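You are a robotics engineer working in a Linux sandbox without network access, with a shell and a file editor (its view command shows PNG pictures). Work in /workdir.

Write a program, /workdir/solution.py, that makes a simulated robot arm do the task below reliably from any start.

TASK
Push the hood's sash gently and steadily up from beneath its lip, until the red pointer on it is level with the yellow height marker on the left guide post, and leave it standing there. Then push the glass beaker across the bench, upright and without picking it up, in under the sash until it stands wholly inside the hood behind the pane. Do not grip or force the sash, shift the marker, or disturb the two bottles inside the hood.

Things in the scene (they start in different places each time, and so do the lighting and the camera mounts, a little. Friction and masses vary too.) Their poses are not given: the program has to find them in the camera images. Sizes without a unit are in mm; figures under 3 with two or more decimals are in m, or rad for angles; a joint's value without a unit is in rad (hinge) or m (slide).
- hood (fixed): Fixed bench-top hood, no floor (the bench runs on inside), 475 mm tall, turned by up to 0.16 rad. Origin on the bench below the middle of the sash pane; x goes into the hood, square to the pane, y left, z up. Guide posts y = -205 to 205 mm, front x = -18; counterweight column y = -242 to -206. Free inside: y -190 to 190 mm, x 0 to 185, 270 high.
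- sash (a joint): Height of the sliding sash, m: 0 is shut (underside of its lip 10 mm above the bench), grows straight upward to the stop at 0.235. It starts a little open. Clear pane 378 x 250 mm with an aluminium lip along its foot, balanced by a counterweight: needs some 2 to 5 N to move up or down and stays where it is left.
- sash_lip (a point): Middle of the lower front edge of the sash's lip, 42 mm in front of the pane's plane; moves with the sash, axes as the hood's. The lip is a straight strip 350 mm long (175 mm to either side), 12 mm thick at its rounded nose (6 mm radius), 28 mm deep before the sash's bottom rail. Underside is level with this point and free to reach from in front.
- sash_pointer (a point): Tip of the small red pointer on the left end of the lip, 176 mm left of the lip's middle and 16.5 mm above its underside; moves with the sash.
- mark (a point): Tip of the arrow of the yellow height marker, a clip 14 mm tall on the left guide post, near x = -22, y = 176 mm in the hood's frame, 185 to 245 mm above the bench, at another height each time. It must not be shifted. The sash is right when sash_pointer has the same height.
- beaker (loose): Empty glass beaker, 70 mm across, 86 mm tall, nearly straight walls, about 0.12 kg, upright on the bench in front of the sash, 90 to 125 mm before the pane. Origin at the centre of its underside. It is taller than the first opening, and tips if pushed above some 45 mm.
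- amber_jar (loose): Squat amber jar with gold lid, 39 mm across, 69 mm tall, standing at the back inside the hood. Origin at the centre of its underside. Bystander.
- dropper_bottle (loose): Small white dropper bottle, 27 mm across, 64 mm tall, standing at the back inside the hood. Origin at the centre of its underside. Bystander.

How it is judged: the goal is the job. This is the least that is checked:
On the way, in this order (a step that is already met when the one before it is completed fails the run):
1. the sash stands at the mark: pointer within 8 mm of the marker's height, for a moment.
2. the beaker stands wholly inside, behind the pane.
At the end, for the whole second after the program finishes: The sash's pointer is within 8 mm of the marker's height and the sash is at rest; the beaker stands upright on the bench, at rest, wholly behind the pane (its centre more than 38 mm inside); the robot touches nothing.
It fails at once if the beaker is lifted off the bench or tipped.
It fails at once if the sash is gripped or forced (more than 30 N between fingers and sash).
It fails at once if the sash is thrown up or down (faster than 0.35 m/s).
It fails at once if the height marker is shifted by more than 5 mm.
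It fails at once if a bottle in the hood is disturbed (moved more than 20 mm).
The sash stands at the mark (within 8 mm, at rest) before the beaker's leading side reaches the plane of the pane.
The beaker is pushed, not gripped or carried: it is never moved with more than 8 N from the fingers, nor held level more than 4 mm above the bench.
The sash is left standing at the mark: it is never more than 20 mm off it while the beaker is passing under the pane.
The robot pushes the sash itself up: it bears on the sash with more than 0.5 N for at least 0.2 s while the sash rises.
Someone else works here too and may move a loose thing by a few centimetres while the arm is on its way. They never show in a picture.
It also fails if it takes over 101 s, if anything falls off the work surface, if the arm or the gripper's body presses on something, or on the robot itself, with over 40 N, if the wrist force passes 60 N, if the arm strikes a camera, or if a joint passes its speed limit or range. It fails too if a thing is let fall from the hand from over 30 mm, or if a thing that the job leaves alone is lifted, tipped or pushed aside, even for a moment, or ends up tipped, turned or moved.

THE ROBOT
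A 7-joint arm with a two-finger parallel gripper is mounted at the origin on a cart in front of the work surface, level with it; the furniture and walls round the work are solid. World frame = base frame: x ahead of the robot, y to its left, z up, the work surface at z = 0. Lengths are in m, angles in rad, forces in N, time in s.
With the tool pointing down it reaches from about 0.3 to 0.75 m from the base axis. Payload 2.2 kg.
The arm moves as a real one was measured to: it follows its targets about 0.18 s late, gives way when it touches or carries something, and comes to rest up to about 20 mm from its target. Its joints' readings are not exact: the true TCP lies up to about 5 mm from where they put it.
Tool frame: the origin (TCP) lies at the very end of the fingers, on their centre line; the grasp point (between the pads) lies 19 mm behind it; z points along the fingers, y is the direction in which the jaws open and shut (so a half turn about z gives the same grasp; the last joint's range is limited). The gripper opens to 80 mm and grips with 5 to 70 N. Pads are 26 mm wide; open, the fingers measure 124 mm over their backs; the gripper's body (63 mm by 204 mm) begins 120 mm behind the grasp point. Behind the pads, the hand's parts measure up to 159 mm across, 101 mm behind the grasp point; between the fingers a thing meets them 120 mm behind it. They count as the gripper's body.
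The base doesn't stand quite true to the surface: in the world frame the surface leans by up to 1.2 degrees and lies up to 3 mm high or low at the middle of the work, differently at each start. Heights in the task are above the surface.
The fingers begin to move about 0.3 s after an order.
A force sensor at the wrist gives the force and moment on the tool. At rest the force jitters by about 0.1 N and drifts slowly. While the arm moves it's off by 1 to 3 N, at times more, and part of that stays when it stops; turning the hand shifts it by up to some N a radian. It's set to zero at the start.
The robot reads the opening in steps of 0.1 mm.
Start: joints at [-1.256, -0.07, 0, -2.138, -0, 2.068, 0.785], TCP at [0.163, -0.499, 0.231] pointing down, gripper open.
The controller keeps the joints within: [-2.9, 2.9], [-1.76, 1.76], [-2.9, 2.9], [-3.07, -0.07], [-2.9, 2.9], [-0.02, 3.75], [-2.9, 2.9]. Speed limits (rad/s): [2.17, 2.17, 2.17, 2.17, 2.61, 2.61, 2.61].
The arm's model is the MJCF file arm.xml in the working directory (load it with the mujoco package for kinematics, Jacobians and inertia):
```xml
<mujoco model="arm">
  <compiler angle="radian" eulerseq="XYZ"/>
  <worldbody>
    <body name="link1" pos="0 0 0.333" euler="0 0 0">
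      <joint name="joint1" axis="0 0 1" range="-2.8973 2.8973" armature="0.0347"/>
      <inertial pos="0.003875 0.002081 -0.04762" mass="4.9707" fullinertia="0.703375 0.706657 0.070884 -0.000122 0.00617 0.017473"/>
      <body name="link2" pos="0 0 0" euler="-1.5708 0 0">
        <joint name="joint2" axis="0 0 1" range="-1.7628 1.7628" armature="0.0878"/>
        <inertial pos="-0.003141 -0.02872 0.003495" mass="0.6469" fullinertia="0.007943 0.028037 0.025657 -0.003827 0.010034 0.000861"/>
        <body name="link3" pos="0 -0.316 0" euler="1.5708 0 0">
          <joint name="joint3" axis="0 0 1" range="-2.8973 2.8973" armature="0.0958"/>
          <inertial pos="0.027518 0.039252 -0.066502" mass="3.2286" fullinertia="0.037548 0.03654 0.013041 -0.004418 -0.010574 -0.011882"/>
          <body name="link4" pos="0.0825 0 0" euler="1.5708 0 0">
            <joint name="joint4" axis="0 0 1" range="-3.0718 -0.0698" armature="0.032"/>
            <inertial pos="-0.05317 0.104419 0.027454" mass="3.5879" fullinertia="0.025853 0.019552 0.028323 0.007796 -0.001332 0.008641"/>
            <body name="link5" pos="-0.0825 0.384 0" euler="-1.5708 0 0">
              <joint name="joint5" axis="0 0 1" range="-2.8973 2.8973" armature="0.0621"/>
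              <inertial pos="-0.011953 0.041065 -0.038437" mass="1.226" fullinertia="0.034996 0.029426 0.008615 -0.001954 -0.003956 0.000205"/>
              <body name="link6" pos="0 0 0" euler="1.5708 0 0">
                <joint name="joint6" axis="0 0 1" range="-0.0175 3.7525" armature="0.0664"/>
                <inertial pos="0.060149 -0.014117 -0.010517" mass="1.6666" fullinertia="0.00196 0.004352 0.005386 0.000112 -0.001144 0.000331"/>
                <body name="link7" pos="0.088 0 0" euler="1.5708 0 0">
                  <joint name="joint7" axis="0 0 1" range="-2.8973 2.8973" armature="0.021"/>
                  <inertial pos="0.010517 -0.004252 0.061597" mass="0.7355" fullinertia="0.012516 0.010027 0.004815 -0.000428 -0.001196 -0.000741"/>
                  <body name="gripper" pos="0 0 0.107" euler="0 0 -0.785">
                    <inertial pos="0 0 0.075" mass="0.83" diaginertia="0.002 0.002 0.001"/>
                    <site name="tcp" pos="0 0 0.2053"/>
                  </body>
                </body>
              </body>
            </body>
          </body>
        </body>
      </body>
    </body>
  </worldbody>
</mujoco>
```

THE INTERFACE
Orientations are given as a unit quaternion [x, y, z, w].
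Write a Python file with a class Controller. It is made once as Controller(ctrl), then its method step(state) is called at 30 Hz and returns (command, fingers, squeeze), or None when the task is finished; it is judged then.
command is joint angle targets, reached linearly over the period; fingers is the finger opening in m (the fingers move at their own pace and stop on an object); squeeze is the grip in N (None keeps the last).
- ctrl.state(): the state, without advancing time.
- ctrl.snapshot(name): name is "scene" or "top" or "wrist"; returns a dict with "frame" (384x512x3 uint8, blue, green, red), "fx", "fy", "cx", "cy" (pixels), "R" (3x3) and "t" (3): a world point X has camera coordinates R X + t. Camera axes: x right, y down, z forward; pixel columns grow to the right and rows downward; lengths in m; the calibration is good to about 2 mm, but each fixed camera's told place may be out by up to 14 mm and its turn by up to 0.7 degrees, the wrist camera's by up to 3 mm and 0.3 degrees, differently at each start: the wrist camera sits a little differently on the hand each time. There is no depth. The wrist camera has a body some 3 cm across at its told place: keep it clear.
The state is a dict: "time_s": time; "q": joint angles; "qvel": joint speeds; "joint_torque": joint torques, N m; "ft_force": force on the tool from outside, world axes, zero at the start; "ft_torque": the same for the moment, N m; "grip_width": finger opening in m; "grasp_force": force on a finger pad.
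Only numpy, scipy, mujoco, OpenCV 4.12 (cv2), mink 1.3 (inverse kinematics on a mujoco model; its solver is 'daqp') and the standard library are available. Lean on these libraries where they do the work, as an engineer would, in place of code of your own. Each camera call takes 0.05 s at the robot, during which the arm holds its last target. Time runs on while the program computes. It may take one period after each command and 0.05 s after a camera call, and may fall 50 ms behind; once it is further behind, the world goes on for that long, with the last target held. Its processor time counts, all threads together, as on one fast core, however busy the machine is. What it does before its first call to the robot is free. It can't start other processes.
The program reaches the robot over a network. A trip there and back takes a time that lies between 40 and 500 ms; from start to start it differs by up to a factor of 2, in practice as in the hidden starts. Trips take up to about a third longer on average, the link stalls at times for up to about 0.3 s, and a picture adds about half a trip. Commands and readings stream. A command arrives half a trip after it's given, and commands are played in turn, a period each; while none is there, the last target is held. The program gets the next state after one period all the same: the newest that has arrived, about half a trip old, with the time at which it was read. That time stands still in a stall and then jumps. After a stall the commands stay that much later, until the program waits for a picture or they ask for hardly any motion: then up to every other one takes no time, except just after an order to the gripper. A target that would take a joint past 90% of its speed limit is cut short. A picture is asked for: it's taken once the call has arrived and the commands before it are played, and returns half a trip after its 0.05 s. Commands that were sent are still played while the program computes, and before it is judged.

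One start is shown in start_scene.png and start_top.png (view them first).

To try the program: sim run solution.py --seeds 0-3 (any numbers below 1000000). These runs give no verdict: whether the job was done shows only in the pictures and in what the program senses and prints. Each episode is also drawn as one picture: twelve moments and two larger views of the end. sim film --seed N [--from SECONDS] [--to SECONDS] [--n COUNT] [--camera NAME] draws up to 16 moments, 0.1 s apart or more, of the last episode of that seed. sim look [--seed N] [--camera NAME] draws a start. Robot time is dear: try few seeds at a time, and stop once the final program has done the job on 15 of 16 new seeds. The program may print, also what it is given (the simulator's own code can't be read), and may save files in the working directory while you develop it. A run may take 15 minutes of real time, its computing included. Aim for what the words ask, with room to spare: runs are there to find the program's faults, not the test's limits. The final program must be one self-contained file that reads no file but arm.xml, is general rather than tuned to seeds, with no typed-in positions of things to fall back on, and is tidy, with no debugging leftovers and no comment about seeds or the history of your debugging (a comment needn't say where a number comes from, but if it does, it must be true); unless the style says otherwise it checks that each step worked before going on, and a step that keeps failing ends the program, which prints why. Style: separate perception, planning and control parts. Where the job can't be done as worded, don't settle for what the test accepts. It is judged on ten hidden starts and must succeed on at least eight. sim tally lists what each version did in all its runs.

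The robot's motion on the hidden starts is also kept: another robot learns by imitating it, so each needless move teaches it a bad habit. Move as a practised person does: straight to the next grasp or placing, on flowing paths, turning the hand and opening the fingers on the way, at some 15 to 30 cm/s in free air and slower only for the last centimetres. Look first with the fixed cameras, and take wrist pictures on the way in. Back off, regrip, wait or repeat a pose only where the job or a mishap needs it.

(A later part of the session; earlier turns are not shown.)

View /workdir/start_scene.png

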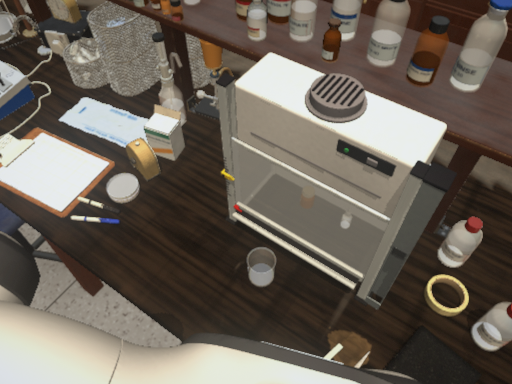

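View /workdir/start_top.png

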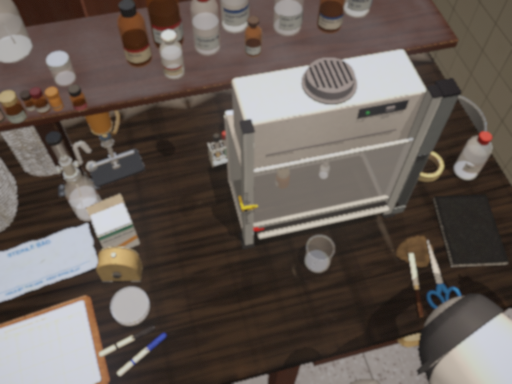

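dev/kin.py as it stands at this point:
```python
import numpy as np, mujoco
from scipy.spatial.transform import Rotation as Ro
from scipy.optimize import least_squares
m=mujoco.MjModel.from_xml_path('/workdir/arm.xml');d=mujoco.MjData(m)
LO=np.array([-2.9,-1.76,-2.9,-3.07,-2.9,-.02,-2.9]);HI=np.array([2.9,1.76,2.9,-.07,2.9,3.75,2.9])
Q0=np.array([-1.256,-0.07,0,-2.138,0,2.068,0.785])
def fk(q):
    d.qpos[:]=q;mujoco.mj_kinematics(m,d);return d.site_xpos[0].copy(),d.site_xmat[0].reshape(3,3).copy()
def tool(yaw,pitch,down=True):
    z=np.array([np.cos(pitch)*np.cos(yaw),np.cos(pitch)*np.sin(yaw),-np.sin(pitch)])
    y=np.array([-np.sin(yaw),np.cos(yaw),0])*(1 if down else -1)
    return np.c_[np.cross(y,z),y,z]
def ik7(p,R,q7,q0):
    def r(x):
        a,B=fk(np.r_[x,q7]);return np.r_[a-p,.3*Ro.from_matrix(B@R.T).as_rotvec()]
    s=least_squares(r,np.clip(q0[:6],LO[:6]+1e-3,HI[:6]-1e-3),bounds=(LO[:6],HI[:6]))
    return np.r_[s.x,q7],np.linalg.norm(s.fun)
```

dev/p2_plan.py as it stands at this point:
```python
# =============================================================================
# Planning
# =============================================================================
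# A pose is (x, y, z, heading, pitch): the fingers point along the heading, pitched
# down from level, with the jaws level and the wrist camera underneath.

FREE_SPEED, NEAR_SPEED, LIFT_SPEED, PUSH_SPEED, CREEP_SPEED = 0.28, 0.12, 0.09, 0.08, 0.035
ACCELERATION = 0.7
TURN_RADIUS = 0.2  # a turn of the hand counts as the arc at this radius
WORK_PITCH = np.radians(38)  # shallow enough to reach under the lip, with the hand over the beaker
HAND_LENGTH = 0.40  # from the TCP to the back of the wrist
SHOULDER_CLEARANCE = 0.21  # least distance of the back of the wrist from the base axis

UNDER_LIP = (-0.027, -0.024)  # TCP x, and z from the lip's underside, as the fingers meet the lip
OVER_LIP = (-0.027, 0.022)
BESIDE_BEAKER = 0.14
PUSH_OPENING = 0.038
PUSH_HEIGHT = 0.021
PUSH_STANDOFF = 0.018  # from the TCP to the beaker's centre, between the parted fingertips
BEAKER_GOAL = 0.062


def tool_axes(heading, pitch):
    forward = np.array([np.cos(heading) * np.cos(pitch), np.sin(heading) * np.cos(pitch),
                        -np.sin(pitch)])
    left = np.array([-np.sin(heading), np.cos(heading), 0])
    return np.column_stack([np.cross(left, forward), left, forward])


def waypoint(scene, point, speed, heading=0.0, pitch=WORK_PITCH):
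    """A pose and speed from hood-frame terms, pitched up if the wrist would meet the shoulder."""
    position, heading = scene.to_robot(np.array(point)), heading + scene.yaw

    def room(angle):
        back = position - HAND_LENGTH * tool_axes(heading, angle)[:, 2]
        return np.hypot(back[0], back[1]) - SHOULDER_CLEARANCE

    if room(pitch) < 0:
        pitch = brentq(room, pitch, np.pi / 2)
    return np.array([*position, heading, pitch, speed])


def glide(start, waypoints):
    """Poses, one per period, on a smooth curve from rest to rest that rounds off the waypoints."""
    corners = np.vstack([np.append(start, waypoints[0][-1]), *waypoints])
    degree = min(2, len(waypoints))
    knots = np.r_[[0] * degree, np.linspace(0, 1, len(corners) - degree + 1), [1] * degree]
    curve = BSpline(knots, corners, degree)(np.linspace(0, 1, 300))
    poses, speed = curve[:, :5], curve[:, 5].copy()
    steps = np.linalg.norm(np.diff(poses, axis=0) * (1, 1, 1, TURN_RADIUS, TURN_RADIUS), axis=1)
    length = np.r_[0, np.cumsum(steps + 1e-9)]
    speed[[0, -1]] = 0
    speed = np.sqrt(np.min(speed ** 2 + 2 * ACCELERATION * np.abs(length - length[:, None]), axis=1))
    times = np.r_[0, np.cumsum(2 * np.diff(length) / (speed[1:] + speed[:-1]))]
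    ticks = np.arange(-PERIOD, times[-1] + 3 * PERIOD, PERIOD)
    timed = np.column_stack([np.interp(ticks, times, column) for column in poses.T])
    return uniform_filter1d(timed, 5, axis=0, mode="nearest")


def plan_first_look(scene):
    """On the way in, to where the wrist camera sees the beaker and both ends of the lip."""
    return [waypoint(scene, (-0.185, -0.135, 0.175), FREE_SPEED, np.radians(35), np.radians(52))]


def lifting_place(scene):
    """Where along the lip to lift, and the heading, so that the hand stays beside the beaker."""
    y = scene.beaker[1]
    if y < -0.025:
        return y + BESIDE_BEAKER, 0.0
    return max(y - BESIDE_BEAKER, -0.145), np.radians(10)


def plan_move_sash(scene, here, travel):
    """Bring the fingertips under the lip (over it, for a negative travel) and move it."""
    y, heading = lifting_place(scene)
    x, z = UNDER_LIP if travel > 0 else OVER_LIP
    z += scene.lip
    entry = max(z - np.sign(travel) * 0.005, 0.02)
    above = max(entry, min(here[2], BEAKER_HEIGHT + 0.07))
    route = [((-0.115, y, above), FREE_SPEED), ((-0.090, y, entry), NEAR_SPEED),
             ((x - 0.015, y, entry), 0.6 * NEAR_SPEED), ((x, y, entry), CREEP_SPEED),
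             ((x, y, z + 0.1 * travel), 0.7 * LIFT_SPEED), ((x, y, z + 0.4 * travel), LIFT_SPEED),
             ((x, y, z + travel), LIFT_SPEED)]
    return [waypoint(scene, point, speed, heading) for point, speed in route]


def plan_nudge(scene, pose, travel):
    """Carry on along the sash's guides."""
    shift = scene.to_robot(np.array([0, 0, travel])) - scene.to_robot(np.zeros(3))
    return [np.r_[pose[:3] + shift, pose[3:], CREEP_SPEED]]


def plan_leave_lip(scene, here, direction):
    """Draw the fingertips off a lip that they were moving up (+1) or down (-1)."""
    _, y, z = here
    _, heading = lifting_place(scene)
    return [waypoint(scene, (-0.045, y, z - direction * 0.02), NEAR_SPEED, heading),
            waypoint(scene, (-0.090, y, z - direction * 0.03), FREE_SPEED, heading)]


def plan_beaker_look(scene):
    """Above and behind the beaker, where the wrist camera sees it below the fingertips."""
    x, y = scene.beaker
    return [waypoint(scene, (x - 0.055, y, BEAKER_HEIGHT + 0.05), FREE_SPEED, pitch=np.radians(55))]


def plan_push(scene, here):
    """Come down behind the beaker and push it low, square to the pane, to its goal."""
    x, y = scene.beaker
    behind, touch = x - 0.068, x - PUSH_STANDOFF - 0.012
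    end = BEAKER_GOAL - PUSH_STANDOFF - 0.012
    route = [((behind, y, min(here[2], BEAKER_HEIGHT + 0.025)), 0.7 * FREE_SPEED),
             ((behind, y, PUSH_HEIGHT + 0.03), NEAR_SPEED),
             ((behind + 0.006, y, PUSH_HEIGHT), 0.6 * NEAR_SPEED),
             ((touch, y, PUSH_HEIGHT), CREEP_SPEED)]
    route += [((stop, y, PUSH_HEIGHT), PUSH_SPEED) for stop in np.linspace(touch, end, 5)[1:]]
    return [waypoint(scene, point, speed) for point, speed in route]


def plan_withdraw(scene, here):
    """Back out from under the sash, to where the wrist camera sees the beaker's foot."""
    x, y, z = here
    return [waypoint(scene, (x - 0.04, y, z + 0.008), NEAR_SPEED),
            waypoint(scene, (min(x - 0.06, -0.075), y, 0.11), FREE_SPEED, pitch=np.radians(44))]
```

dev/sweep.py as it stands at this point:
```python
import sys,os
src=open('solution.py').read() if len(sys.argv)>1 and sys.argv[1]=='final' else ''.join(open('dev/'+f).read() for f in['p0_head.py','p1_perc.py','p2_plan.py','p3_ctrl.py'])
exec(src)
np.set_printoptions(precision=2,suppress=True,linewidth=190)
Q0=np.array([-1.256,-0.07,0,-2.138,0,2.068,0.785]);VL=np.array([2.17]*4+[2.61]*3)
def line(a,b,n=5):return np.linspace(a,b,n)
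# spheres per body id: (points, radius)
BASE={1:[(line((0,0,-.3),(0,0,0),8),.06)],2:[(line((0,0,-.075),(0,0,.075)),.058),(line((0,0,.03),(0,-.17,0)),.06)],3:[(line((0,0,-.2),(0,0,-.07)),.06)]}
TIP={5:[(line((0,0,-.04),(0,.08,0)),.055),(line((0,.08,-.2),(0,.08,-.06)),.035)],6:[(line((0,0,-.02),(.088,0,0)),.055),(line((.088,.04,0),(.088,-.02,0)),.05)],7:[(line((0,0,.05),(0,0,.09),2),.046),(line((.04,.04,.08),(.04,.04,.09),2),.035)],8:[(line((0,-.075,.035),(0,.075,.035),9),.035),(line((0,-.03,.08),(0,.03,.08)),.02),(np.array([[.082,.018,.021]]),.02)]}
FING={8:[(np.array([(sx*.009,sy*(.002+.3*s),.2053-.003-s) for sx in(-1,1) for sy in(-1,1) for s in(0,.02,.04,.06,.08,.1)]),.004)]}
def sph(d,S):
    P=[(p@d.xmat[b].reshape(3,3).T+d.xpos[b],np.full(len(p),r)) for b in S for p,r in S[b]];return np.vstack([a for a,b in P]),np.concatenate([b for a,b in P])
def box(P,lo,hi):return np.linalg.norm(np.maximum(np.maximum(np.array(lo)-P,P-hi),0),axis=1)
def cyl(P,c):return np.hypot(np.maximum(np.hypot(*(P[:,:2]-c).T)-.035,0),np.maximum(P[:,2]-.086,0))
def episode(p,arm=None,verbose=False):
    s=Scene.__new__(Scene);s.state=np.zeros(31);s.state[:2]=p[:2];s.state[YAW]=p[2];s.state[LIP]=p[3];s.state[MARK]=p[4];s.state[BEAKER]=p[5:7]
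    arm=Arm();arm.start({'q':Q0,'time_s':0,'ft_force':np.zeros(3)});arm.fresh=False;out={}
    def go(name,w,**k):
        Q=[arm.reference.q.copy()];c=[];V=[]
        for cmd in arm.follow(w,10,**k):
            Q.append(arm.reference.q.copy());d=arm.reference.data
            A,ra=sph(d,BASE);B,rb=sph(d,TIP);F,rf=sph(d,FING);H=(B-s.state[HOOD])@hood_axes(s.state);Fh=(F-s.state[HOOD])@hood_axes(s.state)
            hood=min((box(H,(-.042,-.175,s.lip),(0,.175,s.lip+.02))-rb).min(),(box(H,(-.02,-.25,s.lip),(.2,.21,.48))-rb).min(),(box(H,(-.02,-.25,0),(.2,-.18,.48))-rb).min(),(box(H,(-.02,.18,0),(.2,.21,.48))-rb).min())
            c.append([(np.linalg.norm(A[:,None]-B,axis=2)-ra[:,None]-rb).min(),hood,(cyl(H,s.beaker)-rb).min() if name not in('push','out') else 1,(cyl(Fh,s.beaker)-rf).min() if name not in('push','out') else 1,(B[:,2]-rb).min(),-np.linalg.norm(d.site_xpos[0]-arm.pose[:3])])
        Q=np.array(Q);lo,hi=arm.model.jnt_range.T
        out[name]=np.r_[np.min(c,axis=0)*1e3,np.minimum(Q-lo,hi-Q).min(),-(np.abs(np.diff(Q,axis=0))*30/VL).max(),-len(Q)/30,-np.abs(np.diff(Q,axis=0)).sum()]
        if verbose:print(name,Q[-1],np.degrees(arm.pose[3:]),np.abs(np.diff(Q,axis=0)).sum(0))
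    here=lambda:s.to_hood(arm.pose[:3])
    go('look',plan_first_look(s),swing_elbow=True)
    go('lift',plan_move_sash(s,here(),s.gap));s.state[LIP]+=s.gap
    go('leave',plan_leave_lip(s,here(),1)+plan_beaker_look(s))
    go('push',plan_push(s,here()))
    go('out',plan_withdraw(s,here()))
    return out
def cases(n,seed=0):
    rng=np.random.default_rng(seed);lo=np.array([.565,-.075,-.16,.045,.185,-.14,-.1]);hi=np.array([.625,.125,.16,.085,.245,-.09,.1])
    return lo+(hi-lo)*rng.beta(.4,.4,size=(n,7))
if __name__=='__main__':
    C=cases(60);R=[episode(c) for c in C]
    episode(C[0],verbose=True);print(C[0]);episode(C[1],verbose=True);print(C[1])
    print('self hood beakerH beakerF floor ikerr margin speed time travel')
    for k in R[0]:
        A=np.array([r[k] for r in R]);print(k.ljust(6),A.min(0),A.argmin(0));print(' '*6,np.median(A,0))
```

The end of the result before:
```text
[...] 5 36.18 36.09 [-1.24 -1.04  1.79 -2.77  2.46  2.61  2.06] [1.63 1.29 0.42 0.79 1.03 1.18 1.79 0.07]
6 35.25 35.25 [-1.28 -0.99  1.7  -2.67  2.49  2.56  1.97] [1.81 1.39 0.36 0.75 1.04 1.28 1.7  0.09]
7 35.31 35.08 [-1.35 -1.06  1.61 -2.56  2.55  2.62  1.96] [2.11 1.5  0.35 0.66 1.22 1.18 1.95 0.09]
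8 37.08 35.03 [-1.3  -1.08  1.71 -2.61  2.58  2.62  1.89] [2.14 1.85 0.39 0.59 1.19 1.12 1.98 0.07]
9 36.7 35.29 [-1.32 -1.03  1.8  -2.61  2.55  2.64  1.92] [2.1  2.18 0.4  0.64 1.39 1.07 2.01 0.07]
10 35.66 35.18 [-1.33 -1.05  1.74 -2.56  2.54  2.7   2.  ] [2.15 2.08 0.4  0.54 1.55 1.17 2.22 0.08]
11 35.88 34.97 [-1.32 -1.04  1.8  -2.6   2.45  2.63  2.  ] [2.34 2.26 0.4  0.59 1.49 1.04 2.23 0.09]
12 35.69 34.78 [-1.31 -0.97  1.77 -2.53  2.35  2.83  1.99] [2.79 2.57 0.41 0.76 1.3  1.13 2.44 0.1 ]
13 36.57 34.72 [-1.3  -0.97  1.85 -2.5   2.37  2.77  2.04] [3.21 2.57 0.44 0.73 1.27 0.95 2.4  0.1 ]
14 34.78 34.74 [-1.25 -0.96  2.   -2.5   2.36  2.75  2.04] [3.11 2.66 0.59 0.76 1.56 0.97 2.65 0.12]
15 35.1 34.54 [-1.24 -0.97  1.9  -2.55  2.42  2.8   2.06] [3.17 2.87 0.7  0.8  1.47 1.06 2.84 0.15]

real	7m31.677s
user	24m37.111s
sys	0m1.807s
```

```bash
cd /workdir; sed -i 's/^WORK_POSTURE = .*/WORK_POSTURE = np.array([-1.25, -0.97, 1.85, -2.55, 2.4, 2.75, 2.05])/; s/^POSTURE_COST = .*/POSTURE_COST = 0.003 * np.array([3, 2.7, 0.6, 0.8, 1.5, 1, 2.7])/; s/gain=0.3/gain=0.12/' dev/p3_ctrl.py; python dev/sweep.py | tail -11; cat > dev/s2.py <<'E'
import sys;sys.path.insert(0,'dev')
from sweep import *
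C=cases(60)
for i in map(int,sys.argv[2:]):
    print(i,C[i]);r=episode(C[i],verbose=True)
    for k in r:print('    ',k,r[k])
E
python dev/s2.py x 37 59 45 16
```

```text
self hood beakerH beakerF floor ikerr margin speed time travel
look   [ 41.72 146.57 193.7   88.26 249.72  -7.5    0.07  -0.7   -2.93  -7.73] [37 11 13 13 19 22 16 16 19 22]
       [124.79 172.97 246.75 155.3  249.75  -0.28   0.32  -0.44  -2.63  -4.96]
lift   [ 25.92  64.2   19.96  61.63  48.86 -59.07   0.07  -0.7   -4.9  -19.57] [37 29  5 54 10 44  4 45  5 45]
       [61.58 65.69 58.82 83.79 73.69 -0.64  0.15 -0.68 -4.03 -8.08]
leave  [ 32.22  63.86 114.3   39.26 149.68 -14.82   0.07  -0.7   -1.63  -6.72] [45 11 13 13  8 59  5 37 37  5]
       [ 74.21  63.92 147.27  46.71 190.52  -1.04   0.08  -0.7   -1.53  -4.52]
push   [  27.15   38.79 1000.   1000.     49.85  -31.31    0.07   -0.7    -4.97  -14.21] [45 29  0  0 23 28  0 17 45 28]
       [  50.48   49.18 1000.   1000.     49.86   -0.57    0.07   -0.7    -4.38   -6.02]
out    [  66.3    38.84 1000.   1000.     49.87   -0.47    0.07   -0.47   -1.3    -2.69] [37 29  0  0 23 37  3 58 58 37]
       [ 112.42   49.26 1000.   1000.     49.88   -0.32    0.13   -0.34   -1.27   -2.07]
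37 [ 0.57  0.08 -0.15  0.08  0.24 -0.14 -0.1 ]
look [-1.41 -1.55  1.   -3.    1.55  1.42  2.23] [26.18 57.36] [0.53 1.52 1.01 0.86 1.57 0.7  1.44]
lift [-1.07 -0.63  1.58 -2.4   2.65  3.21  2.16] [-8.82 38.  ] [1.63 1.22 1.35 0.61 1.47 2.04 1.41]
leave [ 0.15 -0.29  0.07 -2.64  2.83  3.58  1.42] [-8.82 67.29] [1.22 0.51 1.52 0.34 0.79 0.44 0.96]
push [-1.63 -1.15  1.98 -2.49  2.83  2.53  2.27] [-8.82 38.  ] [1.92 1.41 2.02 0.52 1.27 1.13 1.59]
out [-1.12 -0.64  1.48 -2.75  2.4   2.88  2.27] [-8.82 47.11] [0.51 0.52 0.5  0.27 0.43 0.35 0.12]
     look [ 41.72 154.67 196.4   90.26 262.84  -5.1    0.07  -0.7   -2.73  -7.63]
     lift [ 25.92  70.76  47.81  67.49  84.01 -24.45   0.07  -0.7   -4.27  -9.72]
     leave [ 89.01  70.08 145.6   42.78 199.71 -12.8    0.07  -0.7   -1.63  -5.77]
     push [  46.33   47.43 1000.   1000.     49.89  -11.26    0.07   -0.7    -4.93   -9.88]
     out [  66.3    47.51 1000.   1000.     49.91   -0.47    0.07   -0.44   -1.27   -2.69]
59 [ 0.57  0.12 -0.03  0.08  0.24 -0.13 -0.1 ]
look [-1.3  -1.26  0.94 -3.    1.56  1.63  2.07] [33.23 52.  ] [0.4  1.2  0.95 0.86 1.56 0.45 1.28]
lift [-0.98 -0.59  1.55 -2.41  2.58  3.19  2.16] [-1.77 38.  ] [1.7  1.2  1.49 0.62 1.52 1.83 1.24]
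leave [ 0.21 -0.28  0.06 -2.64  2.75  3.5   1.44] [-1.77 63.7 ] [1.19 0.47 1.48 0.5  1.18 0.4  1.27]
push [-1.63 -1.1   1.98 -2.45  2.81  2.5   2.18] [-1.77 38.  ] [2.21 1.36 2.03 0.55 1.34 1.1  2.06]
out [-1.11 -0.72  1.52 -2.76  2.43  2.75  2.24] [-1.77 44.7 ] [0.52 0.38 0.47 0.3  0.38 0.25 0.09]
     look [ 45.15 169.3  198.67  92.5  251.42  -2.58   0.07  -0.7   -2.77  -6.7 ]
     lift [ 31.43  70.86  44.86  67.88  77.9  -20.93   0.07  -0.7   -4.47  -9.6 ]
     leave [ 91.29  70.07 144.94  39.73 208.75 -14.82   0.15  -0.7   -1.6   -6.49]
     push [  43.83   47.66 1000.   1000.     49.86  -11.27    0.07   -0.7    -4.77  -10.64]
     out [  67.8    47.74 1000.   1000.     49.88   -0.4     0.08   -0.41   -1.27   -2.39]
45 [ 0.57 -0.07  0.07  0.08  0.19 -0.14  0.09]
look [-1.38 -0.25  0.5  -2.56  0.95  2.09  1.76] [38.92 52.  ] [0.12 0.23 0.5  0.44 0.95 0.4  0.98]
lift [-1.76 -0.62  1.4  -2.66  2.05  2.15  1.82] [13.92 38.  ] [3.28 3.76 3.72 0.9  1.84 3.14 2.92]
leave [-1.08 -1.52  1.2  -3.    1.57  1.74  2.83] [ 3.92 66.75] [1.23 1.07 0.66 0.34 0.89 1.44 1.05]
push [-1.63 -1.11  1.96 -2.51  2.77  2.36  2.13] [ 3.92 38.  ] [1.1  1.77 0.89 0.5  1.47 1.73 0.76]
out [-1.12 -0.77  1.46 -2.81  2.3   2.6   2.25] [ 3.92 46.03] [0.51 0.34 0.51 0.31 0.48 0.24 0.13]
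     look [200.96 172.98 287.29 211.9  249.76  -0.25   0.51  -0.36  -2.23  -3.62]
     lift [ 92.12  78.31  90.1   85.46 103.03 -49.     0.24  -0.7   -3.47 -19.57]
     leave [ 32.22  63.91 125.96  40.56 154.32 -14.66   0.07  -0.7   -1.63  -6.68]
     push [  27.15   41.29 1000.   1000.     49.86  -15.28    0.07   -0.7    -4.97   -8.21]
     out [  72.31   41.34 1000.   1000.     49.88   -0.38    0.12   -0.44   -1.27   -2.51]
16 [ 0.58  0.09 -0.13  0.08  0.24 -0.11 -0.04]
look [-1.27 -1.31  0.96 -3.    1.56  1.66  2.2 ] [27.36 53.28] [0.46 1.35 1.   0.86 1.6  0.56 1.42]
lift [-1.21 -0.63  1.78 -2.18  2.71  3.35  2.13] [-7.64 38.  ] [1.76 1.49 1.47 0.84 1.51 2.16 1.38]
leave [-0.43 -0.35  0.94 -2.65  2.72  3.37  1.87] [-7.64 55.  ] [0.79 0.42 0.84 0.47 0.29 0.1  0.3 ]
push [-1.59 -1.13  2.02 -2.34  2.83  2.71  2.3 ] [-7.64 38.  ] [1.24 1.06 1.1  0.44 0.19 0.75 1.03]
out [-1.14 -0.67  1.65 -2.61  2.61  2.98  2.21] [-7.64 44.  ] [0.45 0.46 0.36 0.27 0.22 0.27 0.1 ]
     look [ 43.51 160.06 225.08 122.26 258.41  -7.     0.07  -0.7   -2.77  -7.25]
     lift [ 31.73  70.8   55.11  65.2   84.44 -18.51   0.07  -0.7   -4.53 -10.6 ]
     leave [ 94.78  70.08 154.93  51.08 206.7   -0.58   0.1   -0.66  -1.53  -3.21]
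     push [  48.29   69.25 1000.   1000.     49.88   -0.33    0.07   -0.7    -4.43   -5.8 ]
     out [  87.2    69.33 1000.   1000.     49.9    -0.38    0.07   -0.34   -1.27   -2.13]
```

```bash
cd /workdir; cat > dev/s3.py <<'E'
import os;os.environ['OMP_NUM_THREADS']='1';os.environ['OPENBLAS_NUM_THREADS']='1'
import sys;sys.path.insert(0,'dev')
import sweep as S, numpy as np
from multiprocessing import Pool
C=S.cases(40);init=S.Arm.__init__
def run(a):
    post,cost,gain,clr=a
    S.WORK_POSTURE=np.array(post);S.POSTURE_COST=.003*np.array(cost);S.SHOULDER_CLEARANCE=clr
    def i2(s):init(s);s.posture.gain=gain
    S.Arm.__init__=i2;R=[S.episode(c) for c in C];o=str(a)+'\n'
    for k in R[0]:
        A=np.array([r[k] for r in R])[:,[0,5,6,7,9]];o+=f'   {k:6}{A.min(0)} med {np.median(A,0)} nerr {(A[:,1]<-3).sum()}\n'
    return o
P=lambda q2,q1=-1.4:[q1,q2,1.6,-2.6,2.2,2.5,2.1]
A=[(P(-.9),[.5,4,.5,.5,.5,.5,.5],.3,.21),(P(-1.1),[.5,4,.5,.5,.5,.5,.5],.3,.21),(P(-1.1),[.5,4,.5,.5,.5,.5,.5],.3,.235),(P(-.9),[.5,4,.5,.5,.5,.5,.5],.3,.235),
(P(-1.1),[1,3,1,1,1,1,1],.15,.235),(P(-1.25),[.5,4,.5,.5,.5,.5,.5],.3,.235),(P(-1.0),[1,2,1,1,1,1,1],.3,.235),(P(-1.0),[1,2,1,1,1,1,1],.05,.235)]
with Pool(4) as p:
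    for o in p.map(run,A):print(o)
E
python dev/s3.py
```

```text
([-1.4, -0.9, 1.6, -2.6, 2.2, 2.5, 2.1], [0.5, 4, 0.5, 0.5, 0.5, 0.5, 0.5], 0.3, 0.21)
   look  [43.29 -7.77  0.07 -0.7  -8.97] med [107.27  -0.98   0.28  -0.7   -6.94] nerr 6
   lift  [ 26.15 -24.34   0.07  -0.7  -11.42] med [56.08 -0.51  0.12 -0.68 -6.31] nerr 10
   leave [ 37.4  -23.3    0.07  -0.7   -6.64] med [71.   -3.92  0.07 -0.7  -5.03] nerr 21
   push  [ 29.76 -34.27   0.07  -0.7  -15.76] med [49.74 -0.59  0.07 -0.7  -6.17] nerr 11
   out   [66.98 -0.27  0.07 -0.7  -2.9 ] med [114.76  -0.12   0.07  -0.43  -2.46] nerr 0

([-1.4, -1.1, 1.6, -2.6, 2.2, 2.5, 2.1], [0.5, 4, 0.5, 0.5, 0.5, 0.5, 0.5], 0.3, 0.21)
   look  [42.76 -7.56  0.07 -0.7  -9.55] med [103.97  -1.05   0.28  -0.7   -7.46] nerr 6
   lift  [ 26.63 -24.31   0.07  -0.7  -11.21] med [46.59 -0.46  0.11 -0.66 -5.92] nerr 10
   leave [ 33.14 -24.24   0.07  -0.7   -6.61] med [63.51 -5.58  0.07 -0.7  -4.63] nerr 22
   push  [ 24.77 -29.74   0.07  -0.7  -14.66] med [46.68 -0.58  0.07 -0.7  -6.04] nerr 14
   out   [67.83 -0.34  0.07 -0.7  -3.33] med [111.99  -0.14   0.11  -0.36  -2.24] nerr 0

([-1.4, -1.1, 1.6, -2.6, 2.2, 2.5, 2.1], [0.5, 4, 0.5, 0.5, 0.5, 0.5, 0.5], 0.3, 0.235)
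   look  [55.83 -1.18  0.08 -0.7  -7.89] med [103.97  -0.91   0.28  -0.7   -7.31] nerr 0
   lift  [ 27.24 -14.99   0.07  -0.7  -10.23] med [59.87 -0.37  0.16 -0.59 -5.95] nerr 6
   leave [ 46.8  -25.63   0.07  -0.7   -7.72] med [69.62 -8.94  0.07 -0.7  -4.89] nerr 28
   push  [ 36.73 -43.38   0.07  -0.7  -18.48] med [68.75 -0.95  0.07 -0.7  -6.58] nerr 19
   out   [ 82.92 -38.81   0.07  -0.7   -3.82] med [115.07  -0.15   0.09  -0.41  -2.39] nerr 4

([-1.4, -0.9, 1.6, -2.6, 2.2, 2.5, 2.1], [0.5, 4, 0.5, 0.5, 0.5, 0.5, 0.5], 0.3, 0.235)
   look  [61.22 -1.22  0.07 -0.7  -7.42] med [107.27  -0.57   0.28  -0.7   -6.79] nerr 0
   lift  [ 27.55 -14.32   0.07  -0.7  -11.52] med [67.13 -0.41  0.16 -0.63 -6.45] nerr 6
   leave [ 49.61 -25.63   0.07  -0.7   -7.59] med [75.65 -6.61  0.07 -0.7  -5.2 ] nerr 28
   push  [ 39.79 -43.37   0.07  -0.7  -18.04] med [69.67 -0.75  0.07 -0.7  -6.47] nerr 17
   out   [ 83.42 -38.81   0.07  -0.7   -3.84] med [116.02  -0.12   0.07  -0.46  -2.5 ] nerr 4

([-1.4, -1.1, 1.6, -2.6, 2.2, 2.5, 2.1], [1, 3, 1, 1, 1, 1, 1], 0.15, 0.235)
   look  [55.19 -1.14  0.08 -0.7  -7.25] med [105.16  -0.38   0.28  -0.48  -6.58] nerr 0
   lift  [ 26.98 -15.96   0.07  -0.7  -10.34] med [60.31 -0.37  0.16 -0.59 -6.08] nerr 6
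   leave [ 47.44 -25.65   0.07  -0.7   -7.73] med [70.35 -8.79  0.07 -0.7  -4.91] nerr 28
   push  [ 36.56 -47.27   0.07  -0.7  -17.41] med [68.36 -1.29  0.07 -0.7  -6.41] nerr 17
   out   [ 84.44 -41.36   0.07  -0.7   -2.93] med [116.33  -0.18   0.12  -0.4   -2.29] nerr 6

([-1.4, -1.25, 1.6, -2.6, 2.2, 2.5, 2.1], [0.5, 4, 0.5, 0.5, 0.5, 0.5, 0.5], 0.3, 0.235)
   look  [51.45 -1.15  0.08 -0.7  -8.34] med [102.2   -1.01   0.28  -0.7   -7.73] nerr 0
   lift  [ 27.12 -15.42   0.07  -0.7  -10.01] med [55.28 -0.35  0.14 -0.58 -5.69] nerr 6
   leave [ 42.36 -25.63   0.07  -0.7   -7.71] med [ 65.44 -11.17   0.07  -0.7   -4.72] nerr 28
   push  [ 32.1  -43.38   0.07  -0.7  -18.5 ] med [69.17 -1.45  0.07 -0.7  -6.48] nerr 19
   out   [ 77.42 -38.81   0.07  -0.7   -3.81] med [113.65  -0.22   0.07  -0.38  -2.1 ] nerr 4

([-1.4, -1.0, 1.6, -2.6, 2.2, 2.5, 2.1], [1, 2, 1, 1, 1, 1, 1], 0.3, 0.235)
   look  [55.59 -1.16  0.08 -0.7  -7.34] med [106.85  -0.31   0.28  -0.43  -6.31] nerr 0
   lift  [ 26.92 -16.21   0.07  -0.7  -10.67] med [63.03 -0.39  0.16 -0.59 -6.4 ] nerr 6
   leave [ 49.22 -22.33   0.07  -0.7   -7.61] med [73.3  -7.49  0.07 -0.7  -5.07] nerr 29
   push  [ 37.9  -47.27   0.07  -0.7  -17.77] med [68.74 -0.8   0.07 -0.7  -6.23] nerr 17
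   out   [ 84.92 -39.37   0.07  -0.7   -3.2 ] med [116.67  -0.21   0.16  -0.35  -2.14] nerr 5

([-1.4, -1.0, 1.6, -2.6, 2.2, 2.5, 2.1], [1, 2, 1, 1, 1, 1, 1], 0.05, 0.235)
   look  [57.78 -0.37  0.07 -0.48 -6.67] med [110.57  -0.27   0.27  -0.41  -5.35] nerr 0
   lift  [ 26.99 -15.9    0.07  -0.7  -10.07] med [64.62 -0.39  0.16 -0.55 -6.51] nerr 6
   leave [ 49.08 -23.32   0.07  -0.7   -7.09] med [73.19 -7.26  0.07 -0.7  -5.  ] nerr 29
   push  [ 36.53 -47.25   0.07  -0.7  -17.54] med [69.1  -1.78  0.07 -0.7  -5.7 ] nerr 18
   out   [ 83.08 -39.36   0.07  -0.7   -4.05] med [116.66  -0.21   0.16  -0.34  -2.11] nerr 5
```

```bash
cd /workdir; cat > dev/e2.py <<'E'
import sys;sys.path.insert(0,'dev')
from kin import *
import kin
kin.LO[:]=[-9,-9,-9,-3.2,-1,0,-9];kin.HI[:]=[9,9,9,0,4.5,5,9]
np.set_printoptions(precision=2,suppress=True,linewidth=150)
for name,p,th in [('lift0',(.57,0,.03),38),('lift1',(.57,0,.21),38),('blook',(.42,0,.135),55),('push0',(.40,0,.02),58),('push0',(.45,0,.02),50),('push1',(.63,0,.02),38)]:
    print(name,p,th,'  (elbow_y q4 q5 q6) for q7=1.2 1.6 2.0 2.4 2.8')
    for h in(-30,-15,0,15,30):
        o=''
        for q7 in(1.2,1.6,2,2.4,2.8):
            best=None
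            for q0 in([-1.3,-.8,1.6,-2.6,2.3,2.6,2],[0,.3,0,-2.6,2.3,3.2,2],[-1,.8,1.2,-2.6,2.3,3.4,2]):
                q,e=ik7(np.array(p),tool(np.radians(h),np.radians(th)),q7,np.array(q0))
                fk(q)
                if e<1e-4 and d.xpos[4][2]>.3:best=q;break
            o+=' | '+(('%5.2f %5.2f %4.2f %4.2f'%(d.xpos[4][1],*best[3:6])) if best is not None else ' '*21)
        print('%4d'%h,o)
E
python dev/e2.py
```

```text
lift0 (0.57, 0, 0.03) 38   (elbow_y q4 q5 q6) for q7=1.2 1.6 2.0 2.4 2.8
 -30  |  0.23 -2.30 3.82 3.03 |  0.26 -2.25 3.54 3.10 |  0.28 -2.22 3.24 3.13 |  0.29 -2.23 2.94 3.12 |  0.31 -2.27 2.64 3.09
 -15  |  0.16 -2.44 3.42 2.76 |  0.22 -2.42 3.22 2.80 |  0.27 -2.42 3.02 2.79 |  0.30 -2.44 2.83 2.74 |  0.33 -2.48 2.67 2.64
   0  |  0.10 -2.52 3.01 2.59 |  0.19 -2.54 2.89 2.53 |  0.27 -2.57 2.81 2.44 |  0.32 -2.60 2.78 2.31 | -0.23 -2.64 0.34 4.37
  15  |  0.04 -2.53 2.58 2.49 |  0.17 -2.58 2.57 2.27 |  0.28 -2.64 2.65 2.02 | -0.29 -2.68 0.32 4.05 | -0.25 -2.70 0.09 4.00
  30  | -0.02 -2.47 2.15 2.48 |  0.18 -2.56 2.30 1.95 |  0.29 -2.62 2.60 1.55 | -0.29 -2.66 0.17 3.62 | -0.27 -2.66 -0.21 3.62
lift1 (0.57, 0, 0.21) 38   (elbow_y q4 q5 q6) for q7=1.2 1.6 2.0 2.4 2.8
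 -30  |  0.22 -2.24 3.63 3.41 |  0.21 -2.21 3.26 3.41 |  0.21 -2.22 2.89 3.41 |  0.20 -2.26 2.52 3.42 |  0.19 -2.34 2.14 3.45
 -15  |  0.13 -2.37 3.25 3.19 |  0.15 -2.38 2.93 3.18 |  0.17 -2.42 2.62 3.16 |  0.20 -2.48 2.33 3.09 |  0.25 -2.56 2.09 2.91
   0  |  0.04 -2.45 2.84 3.08 |  0.08 -2.49 2.57 3.03 |  0.14 -2.56 2.32 2.91 |  0.24 -2.64 2.17 2.62 |  0.32 -2.72 2.21 2.12
  15  | -0.08 -2.46 2.40 3.11 | -0.02 -2.54 2.14 2.97 |  0.13 -2.63 2.02 2.58 |  0.31 -2.72 2.18 1.90 | -0.18 -2.79 0.62 3.58
  30  | -0.26 -2.41 1.82 3.55 |                       |  0.22 -2.62 1.92 1.91 | -0.20 -2.70 0.73 3.23 | -0.21 -2.75 0.23 3.25
blook (0.42, 0, 0.135) 55   (elbow_y q4 q5 q6) for q7=1.2 1.6 2.0 2.4 2.8
 -30  |  0.16 -2.56 3.51 3.47 |  0.15 -2.54 3.17 3.46 |  0.13 -2.55 2.83 3.47 |  0.11 -2.60 2.48 3.50 |  0.07 -2.67 2.11 3.59
 -15  |  0.08 -2.63 3.18 3.35 |  0.08 -2.64 2.86 3.35 |  0.08 -2.69 2.54 3.35 |  0.07 -2.76 2.20 3.36 |  0.04 -2.85 1.83 3.43
   0  |  0.00 -2.69 2.82 3.30 |  0.01 -2.73 2.51 3.29 |  0.01 -2.80 2.19 3.28 |  0.02 -2.89 1.86 3.24 |  0.21 -2.99 1.74 2.61
  15  | -0.09 -2.71 2.44 3.35 | -0.10 -2.78 2.10 3.37 | -0.15 -2.88 1.68 3.54 |  0.17 -2.98 1.67 2.55 | -0.06 -3.07 0.94 3.22
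  30  | -0.23 -2.70 2.00 3.65 |                       |                       | -0.05 -3.00 0.99 2.94 | -0.10 -3.06 0.41 3.04
push0 (0.4, 0, 0.02) 58   (elbow_y q4 q5 q6) for q7=1.2 1.6 2.0 2.4 2.8
 -30  |  0.15 -2.63 3.58 3.18 |  0.17 -2.60 3.28 3.20 |  0.18 -2.60 2.98 3.20 |  0.20 -2.63 2.68 3.18 |  0.21 -2.69 2.39 3.14
 -15  |  0.10 -2.70 3.24 3.06 |  0.13 -2.70 2.98 3.05 |  0.17 -2.73 2.72 3.02 |  0.21 -2.79 2.48 2.93 |  0.26 -2.86 2.28 2.76
   0  |  0.05 -2.75 2.89 2.98 |  0.10 -2.79 2.65 2.92 |  0.17 -2.84 2.45 2.80 |  0.25 -2.91 2.31 2.57 |  0.31 -2.99 2.31 2.18
  15  | -0.00 -2.78 2.51 2.95 |  0.08 -2.84 2.30 2.79 |  0.21 -2.92 2.20 2.46 |  0.31 -3.00 2.29 1.97 | -0.20 -3.07 0.57 3.83
  30  | -0.07 -2.77 2.11 3.01 |  0.08 -2.86 1.96 2.62 |  0.30 -2.95 2.12 1.84 | -0.21 -3.03 0.63 3.55 | -0.18 -3.07 0.16 3.51
push0 (0.45, 0, 0.02) 50   (elbow_y q4 q5 q6) for q7=1.2 1.6 2.0 2.4 2.8
 -30  |  0.18 -2.57 3.68 3.09 |  0.21 -2.53 3.40 3.13 |  0.23 -2.52 3.10 3.14 |  0.25 -2.54 2.81 3.12 |  0.27 -2.58 2.53 3.07
 -15  |  0.12 -2.66 3.32 2.91 |  0.17 -2.66 3.09 2.92 |  0.22 -2.67 2.86 2.89 |  0.26 -2.71 2.65 2.81 |  0.30 -2.77 2.48 2.66
   0  |  0.07 -2.72 2.94 2.79 |  0.15 -2.75 2.76 2.73 |  0.23 -2.80 2.61 2.60 |  0.30 -2.85 2.54 2.40 |  0.32 -2.91 2.56 2.14
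  15  |  0.03 -2.74 2.54 2.73 |  0.14 -2.81 2.41 2.51 |  0.27 -2.88 2.41 2.20 |  0.33 -2.94 2.55 1.86 | -0.23 -2.98 0.33 3.97
  30  | -0.03 -2.72 2.12 2.74 |  0.17 -2.81 2.12 2.20 |  0.31 -2.89 2.36 1.63 | -0.26 -2.94 0.40 3.63 | -0.23 -2.96 -0.04 3.61
push1 (0.63, 0, 0.02) 38   (elbow_y q4 q5 q6) for q7=1.2 1.6 2.0 2.4 2.8
 -30  |  0.23 -2.09 3.83 3.11 |  0.25 -2.03 3.53 3.16 |  0.26 -2.01 3.21 3.18 |  0.28 -2.02 2.88 3.17 |  0.29 -2.06 2.57 3.13
 -15  |  0.16 -2.23 3.40 2.82 |  0.21 -2.21 3.19 2.85 |  0.26 -2.22 2.98 2.84 |  0.29 -2.25 2.78 2.78 |  0.32 -2.29 2.62 2.67
   0  |  0.09 -2.31 2.99 2.66 |  0.18 -2.33 2.86 2.60 |  0.25 -2.37 2.77 2.49 |  0.31 -2.41 2.73 2.35 | -0.21 -2.45 0.37 4.24
  15  |  0.03 -2.32 2.57 2.58 |  0.15 -2.38 2.54 2.35 |  0.26 -2.44 2.61 2.09 | -0.27 -2.48 0.36 3.97 | -0.24 -2.51 0.14 3.91
  30  | -0.06 -2.26 2.11 2.61 |  0.14 -2.35 2.26 2.08 |  0.27 -2.42 2.56 1.65 | -0.28 -2.46 0.22 3.56 | -0.26 -2.47 -0.16 3.56
```

```bash
cd /workdir; python - <<'E'
s=open('dev/p2_plan.py').read()
s=s.replace('''HAND_LENGTH = 0.40  # from the TCP to the back of the wrist
SHOULDER_CLEARANCE = 0.21  # least distance of the back of the wrist from the base axis
''','''SHOULDER = np.array([0, 0, 0.333])
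WRIST_BEHIND_TCP = np.array([0.31, 0.40])  # the wrist's middle and its back
SHOULDER_CLEARANCE = 0.21  # least distance of either from the shoulder
''')
s=s.replace('''        back = position - HAND_LENGTH * tool_axes(heading, angle)[:, 2]
        return np.hypot(back[0], back[1]) - SHOULDER_CLEARANCE
''','''        wrist = position - np.outer(WRIST_BEHIND_TCP, tool_axes(heading, angle)[:, 2])
        return np.linalg.norm(wrist - SHOULDER, axis=1).min() - SHOULDER_CLEARANCE
''')
s=s.replace("(x - 0.055, y, BEAKER_HEIGHT + 0.05), FREE_SPEED, pitch=np.radians(55))","(x - 0.05, y, BEAKER_HEIGHT + 0.045), FREE_SPEED, pitch=np.radians(45))")
s=s.replace("(-0.185, -0.135, 0.175), FREE_SPEED, np.radians(35), np.radians(52)","(-0.165, -0.135, 0.16), FREE_SPEED, np.radians(30), np.radians(50)")
open('dev/p2_plan.py','w').write(s)
s=open('dev/s3.py').read()
a=s.index('A=[(P');b=s.index('with Pool')
s=s[:a]+'''A=[(P(-1.),[1,2,1,1,1,1,1],.05,.21),(P(-1.),[1,2,1,1,1,1,1],.05,.195),(P(-1.),[1,2,1,1,1,1,1],.15,.2),(P(-.8),[1,2,1,1,1,1,1],.1,.2),
(P(-1.),[1,2,1,2,2,1,1],.05,.2),(P(-1.),[1,1,1,1,1,1,1],.05,.2),(P(-1.),[2,2,2,1,1,1,1],.05,.2),(P(-1.2),[1,2,1,1,1,1,1],.03,.2)]
'''+s[b:]
open('dev/s3.py','w').write(s)
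E
python dev/s3.py
```

```text
([-1.4, -1.0, 1.6, -2.6, 2.2, 2.5, 2.1], [1, 2, 1, 1, 1, 1, 1], 0.05, 0.21)
   look  [ 42.7  -27.28   0.07  -0.7   -9.25] med [101.17  -0.34   0.25  -0.47  -5.6 ] nerr 7
   lift  [ 33.27 -28.35   0.07  -0.7  -12.91] med [54.71 -0.55  0.11 -0.69 -6.77] nerr 11
   leave [30.29 -9.41  0.07 -0.7  -5.7 ] med [48.71 -0.28  0.07 -0.58 -3.12] nerr 2
   push  [29.24 -8.88  0.07 -0.7  -9.98] med [45.53 -0.11  0.07 -0.41 -4.45] nerr 1
   out   [58.67 -0.25  0.07 -0.39 -2.46] med [113.77  -0.21   0.16  -0.34  -2.09] nerr 0

([-1.4, -1.0, 1.6, -2.6, 2.2, 2.5, 2.1], [1, 2, 1, 1, 1, 1, 1], 0.05, 0.195)
   look  [ 42.7  -27.28   0.07  -0.7   -9.25] med [101.17  -0.34   0.25  -0.47  -5.6 ] nerr 7
   lift  [ 27.19 -28.64   0.07  -0.7  -15.28] med [51.66 -0.58  0.1  -0.7  -6.76] nerr 11
   leave [26.81 -4.88  0.07 -0.7  -5.25] med [44.52 -0.28  0.08 -0.57 -3.09] nerr 2
   push  [ 25.92  -4.69   0.07  -0.7  -10.25] med [37.45 -0.21  0.07 -0.49 -4.61] nerr 1
   out   [52.82 -0.24  0.07 -0.39 -2.36] med [113.77  -0.21   0.16  -0.34  -2.09] nerr 0

([-1.4, -1.0, 1.6, -2.6, 2.2, 2.5, 2.1], [1, 2, 1, 1, 1, 1, 1], 0.15, 0.2)
   look  [ 42.3  -27.51   0.07  -0.7   -9.66] med [96.38 -0.42  0.25 -0.53 -6.35] nerr 7
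   lift  [ 26.94 -28.35   0.07  -0.7  -16.65] med [49.84 -0.55  0.1  -0.7  -5.84] nerr 10
   leave [28.68 -6.05  0.07 -0.7  -5.58] med [45.24 -0.28  0.09 -0.54 -3.09] nerr 2
   push  [ 25.52  -5.48   0.07  -0.7  -11.41] med [39.72 -0.22  0.07 -0.47 -4.73] nerr 1
   out   [52.78 -0.23  0.07 -0.4  -2.39] med [114.31  -0.2    0.16  -0.34  -2.12] nerr 0

([-1.4, -0.8, 1.6, -2.6, 2.2, 2.5, 2.1], [1, 2, 1, 1, 1, 1, 1], 0.1, 0.2)
   look  [ 42.16 -27.26   0.07  -0.7   -9.57] med [100.3   -0.35   0.25  -0.47  -5.78] nerr 7
   lift  [ 27.41 -28.49   0.07  -0.7  -16.1 ] med [51.92 -0.65  0.1  -0.7  -6.4 ] nerr 10
   leave [32.49 -5.56  0.07 -0.7  -5.86] med [51.91 -0.26  0.14 -0.49 -2.93] nerr 2
   push  [ 30.04  -5.52   0.07  -0.7  -10.67] med [42.23 -0.21  0.07 -0.46 -4.91] nerr 1
   out   [52.48 -0.29  0.07 -0.44 -2.49] med [116.15  -0.22   0.1   -0.37  -2.22] nerr 0

([-1.4, -1.0, 1.6, -2.6, 2.2, 2.5, 2.1], [1, 2, 1, 2, 2, 1, 1], 0.05, 0.2)
   look  [ 41.65 -27.53   0.07  -0.7   -9.45] med [98.87 -0.33  0.25 -0.47 -5.82] nerr 7
   lift  [ 27.06 -28.28   0.07  -0.7  -15.73] med [51.52 -0.57  0.11 -0.7  -6.65] nerr 11
   leave [30.08 -6.36  0.07 -0.7  -5.47] med [46.17 -0.27  0.1  -0.54 -3.08] nerr 2
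   push  [ 26.1   -7.25   0.07  -0.7  -10.05] med [40.9  -0.19  0.07 -0.42 -4.4 ] nerr 1
   out   [52.83 -0.3   0.07 -0.46 -2.31] med [113.67  -0.25   0.17  -0.34  -2.03] nerr 0

([-1.4, -1.0, 1.6, -2.6, 2.2, 2.5, 2.1], [1, 1, 1, 1, 1, 1, 1], 0.05, 0.2)
   look  [ 42.19 -27.28   0.07  -0.7   -9.45] med [102.17  -0.33   0.25  -0.47  -5.49] nerr 7
   lift  [ 27.21 -28.51   0.07  -0.7  -14.73] med [51.73 -0.63  0.1  -0.7  -7.03] nerr 12
   leave [30.09 -5.39  0.07 -0.7  -5.75] med [50.13 -0.26  0.14 -0.49 -2.96] nerr 2
   push  [28.48 -6.19  0.07 -0.7  -9.59] med [41.72 -0.2   0.07 -0.45 -4.69] nerr 1
   out   [52.55 -0.36  0.08 -0.4  -2.36] med [114.42  -0.27   0.19  -0.35  -2.01] nerr 0

([-1.4, -1.0, 1.6, -2.6, 2.2, 2.5, 2.1], [2, 2, 2, 1, 1, 1, 1], 0.05, 0.2)
   look  [ 41.51 -27.5    0.07  -0.7   -9.46] med [99.84 -0.35  0.25 -0.49 -5.68] nerr 7
   lift  [ 27.07 -28.24   0.07  -0.7  -14.98] med [50.11 -0.58  0.09 -0.7  -7.09] nerr 12
   leave [26.52 -6.06  0.07 -0.7  -5.68] med [42.93 -0.3   0.07 -0.59 -3.23] nerr 2
   push  [26.25 -4.2   0.07 -0.7  -9.98] med [39.89 -0.19  0.07 -0.45 -4.64] nerr 1
   out   [52.77 -0.29  0.08 -0.39 -2.36] med [113.17  -0.25   0.18  -0.33  -2.01] nerr 0

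([-1.4, -1.2, 1.6, -2.6, 2.2, 2.5, 2.1], [1, 2, 1, 1, 1, 1, 1], 0.03, 0.2)
   look  [ 42.25 -27.24   0.07  -0.7   -9.12] med [104.47  -0.34   0.25  -0.48  -5.45] nerr 7
   lift  [ 27.47 -92.2    0.07  -0.7  -19.57] med [52.06 -0.59  0.1  -0.7  -7.21] nerr 12
   leave [ 25.81 -32.17   0.07  -0.7   -7.67] med [40.52 -0.3   0.07 -0.64 -3.2 ] nerr 3
   push  [25.09 -6.96  0.07 -0.7  -9.61] med [39.44 -0.19  0.07 -0.49 -4.41] nerr 1
   out   [53.36 -0.23  0.07 -0.41 -2.24] med [111.59  -0.21   0.16  -0.32  -1.99] nerr 0
```

```bash
cd /workdir; python - <<'E'
s=open('dev/p2_plan.py').read()
a=s.index('def plan_first_look');b=s.index('def lifting_place');c=s.index('def plan_move_sash')
s=s[:a]+s[b:c]+'''def plan_first_look(scene):
    """On the way in, to where the wrist camera sees the beaker and both ends of the lip."""
    y = np.clip(lifting_place(scene)[0], -0.11, 0.0)
    heading = np.arctan2(-0.018 - y, 0.22)
    return [waypoint(scene, (-0.125, y, 0.15), FREE_SPEED, heading, np.radians(48))]


'''+s[c:]
s=s.replace("route = [((-0.115, y, above), FREE_SPEED), ((-0.090, y, entry), NEAR_SPEED),","route = [((-0.100, y, above), FREE_SPEED), ((-0.085, y, entry), NEAR_SPEED),")
s=s.replace("BEAKER_HEIGHT + 0.07))","BEAKER_HEIGHT + 0.05))")
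open('dev/p2_plan.py','w').write(s)
s=open('dev/s3.py').read()
a=s.index('A=[(P');b=s.index('with Pool')
s=s[:a]+'''A=[(P(-1.),[1,2,1,1,1,1,1],.05,.21),(P(-.8),[1,2,1,1,1,1,1],.1,.21),(P(-.9),[1,2,1,1,1,1,1],.15,.21),(P(-.9),[1,3,1,1,1,1,1],.1,.21)]
'''+s[b:]
open('dev/s3.py','w').write(s)
E
python dev/s3.py
```

```text
([-1.4, -1.0, 1.6, -2.6, 2.2, 2.5, 2.1], [1, 2, 1, 1, 1, 1, 1], 0.05, 0.21)
   look  [ 29.33 -23.63   0.07  -0.7  -11.92] med [68.85 -0.4   0.17 -0.52 -7.37] nerr 7
   lift  [37.62 -0.63  0.07 -0.7  -6.65] med [67.41 -0.26  0.15 -0.61 -4.71] nerr 0
   leave [30.29 -9.41  0.07 -0.7  -5.7 ] med [47.49 -0.28  0.07 -0.58 -3.09] nerr 2
   push  [29.24 -8.88  0.07 -0.7  -9.98] med [44.64 -0.11  0.07 -0.41 -4.45] nerr 1
   out   [58.67 -0.25  0.07 -0.39 -2.46] med [113.77  -0.21   0.16  -0.34  -2.09] nerr 0

([-1.4, -0.8, 1.6, -2.6, 2.2, 2.5, 2.1], [1, 2, 1, 1, 1, 1, 1], 0.1, 0.21)
   look  [ 29.23 -24.23   0.07  -0.7  -12.15] med [70.4  -0.39  0.17 -0.5  -7.51] nerr 7
   lift  [41.85 -0.65  0.07 -0.7  -7.61] med [67.64 -0.25  0.14 -0.62 -4.96] nerr 0
   leave [34.95 -8.84  0.07 -0.7  -6.01] med [53.99 -0.26  0.15 -0.5  -2.94] nerr 2
   push  [ 30.95  -7.62   0.07  -0.7  -10.19] med [48.37 -0.14  0.07 -0.44 -4.84] nerr 1
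   out   [58.31 -0.29  0.07 -0.44 -2.61] med [116.15  -0.22   0.1   -0.37  -2.22] nerr 0

([-1.4, -0.9, 1.6, -2.6, 2.2, 2.5, 2.1], [1, 2, 1, 1, 1, 1, 1], 0.15, 0.21)
   look  [ 28.88 -25.82   0.07  -0.7  -12.36] med [67.64 -0.4   0.17 -0.48 -7.73] nerr 7
   lift  [38.51 -0.64  0.07 -0.7  -7.36] med [67.19 -0.24  0.14 -0.62 -4.7 ] nerr 0
   leave [31.26 -9.06  0.07 -0.7  -5.89] med [51.01 -0.26  0.14 -0.5  -3.1 ] nerr 2
   push  [ 29.93  -7.47   0.07  -0.7  -10.9 ] med [46.32 -0.15  0.07 -0.43 -4.65] nerr 1
   out   [58.44 -0.25  0.07 -0.42 -2.59] med [115.45  -0.21   0.13  -0.36  -2.17] nerr 0

([-1.4, -0.9, 1.6, -2.6, 2.2, 2.5, 2.1], [1, 3, 1, 1, 1, 1, 1], 0.1, 0.21)
   look  [ 29.25 -24.1    0.07  -0.7  -12.01] med [69.55 -0.41  0.17 -0.51 -7.62] nerr 7
   lift  [39.76 -0.59  0.07 -0.7  -7.37] med [67.2  -0.24  0.14 -0.63 -4.65] nerr 0
   leave [ 32.39 -10.15   0.07  -0.7   -5.54] med [50.9  -0.26  0.09 -0.58 -3.08] nerr 2
   push  [ 30.05  -7.56   0.07  -0.7  -11.  ] med [45.73 -0.18  0.07 -0.42 -4.78] nerr 1
   out   [58.55 -0.21  0.07 -0.42 -2.56] med [114.97  -0.16   0.08  -0.38  -2.33] nerr 0
```

```bash
cd /workdir; python - <<'E'
s=open('dev/p2_plan.py').read()
a=s.index('def plan_first_look');c=s.index('def plan_move_sash')
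s=s[:a]+'''def plan_first_look(scene, start):
    """Sweep round the base to where the wrist camera sees the beaker and both ends of the lip."""
    y = np.clip(lifting_place(scene)[0], -0.11, 0.0)
    look = waypoint(scene, (-0.125, y, 0.15), FREE_SPEED, np.arctan2(-0.018 - y, 0.22),
                    np.radians(48))
    middle = (np.append(start, FREE_SPEED) + look) / 2
    middle[:2] = unit(middle[:2]) * max(np.hypot(*start[:2]), np.hypot(*look[:2])) * 1.05
    return [middle, look]


'''+s[c:]
open('dev/p2_plan.py','w').write(s)
E
sed -i 's/plan_first_look(s)/plan_first_look(s,arm.pose)/' dev/sweep.py
sed -i 's/^WORK_POSTURE = .*/WORK_POSTURE = np.array([-1.4, -0.85, 1.6, -2.6, 2.2, 2.5, 2.1])/; s/^POSTURE_COST = .*/POSTURE_COST = 0.003 * np.array([1, 2, 1, 1, 1, 1, 1])/; s/gain=0.12/gain=0.08/' dev/p3_ctrl.py; python dev/sweep.py | tail -11
```

```text
self hood beakerH beakerF floor ikerr margin speed time travel
look   [ 38.14 107.18 137.85  53.8  210.18  -7.86   0.07  -0.7   -3.6  -11.13] [22 37 37 16 37 37 37 37 16 37]
       [ 82.22 142.84 176.83 106.86 212.09  -0.47   0.22  -0.53  -3.08  -7.63]
lift   [40.75 64.17 19.92 54.54 48.85 -0.61  0.07 -0.7  -4.23 -7.36] [38 44  5 54 43  0  4  0 10  5]
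       [72.33 65.11 58.51 83.81 73.67 -0.25  0.17 -0.62 -3.52 -4.89]
leave  [ 31.44  63.88 112.54  20.18 148.7  -30.81   0.07  -0.7   -1.6   -6.54] [46 11 13 45  8 45 45 45 45 45]
       [ 52.25  63.88 141.29  42.16 183.33  -0.26   0.14  -0.55  -1.5   -2.96]
push   [  30.47   38.78 1000.   1000.     49.85  -20.86    0.07   -0.7    -4.93  -13.74] [26 29  0  0  8 45 45 59 45 45]
       [  47.32   49.17 1000.   1000.     49.86   -0.13    0.07   -0.43   -4.35   -5.01]
out    [  58.4    38.83 1000.   1000.     49.87   -0.28    0.07   -0.45   -1.27   -2.55] [37 29  0  0  8 37  3 58  0 37]
       [ 114.59   49.24 1000.   1000.     49.87   -0.22    0.11   -0.36   -1.27   -2.21]
```

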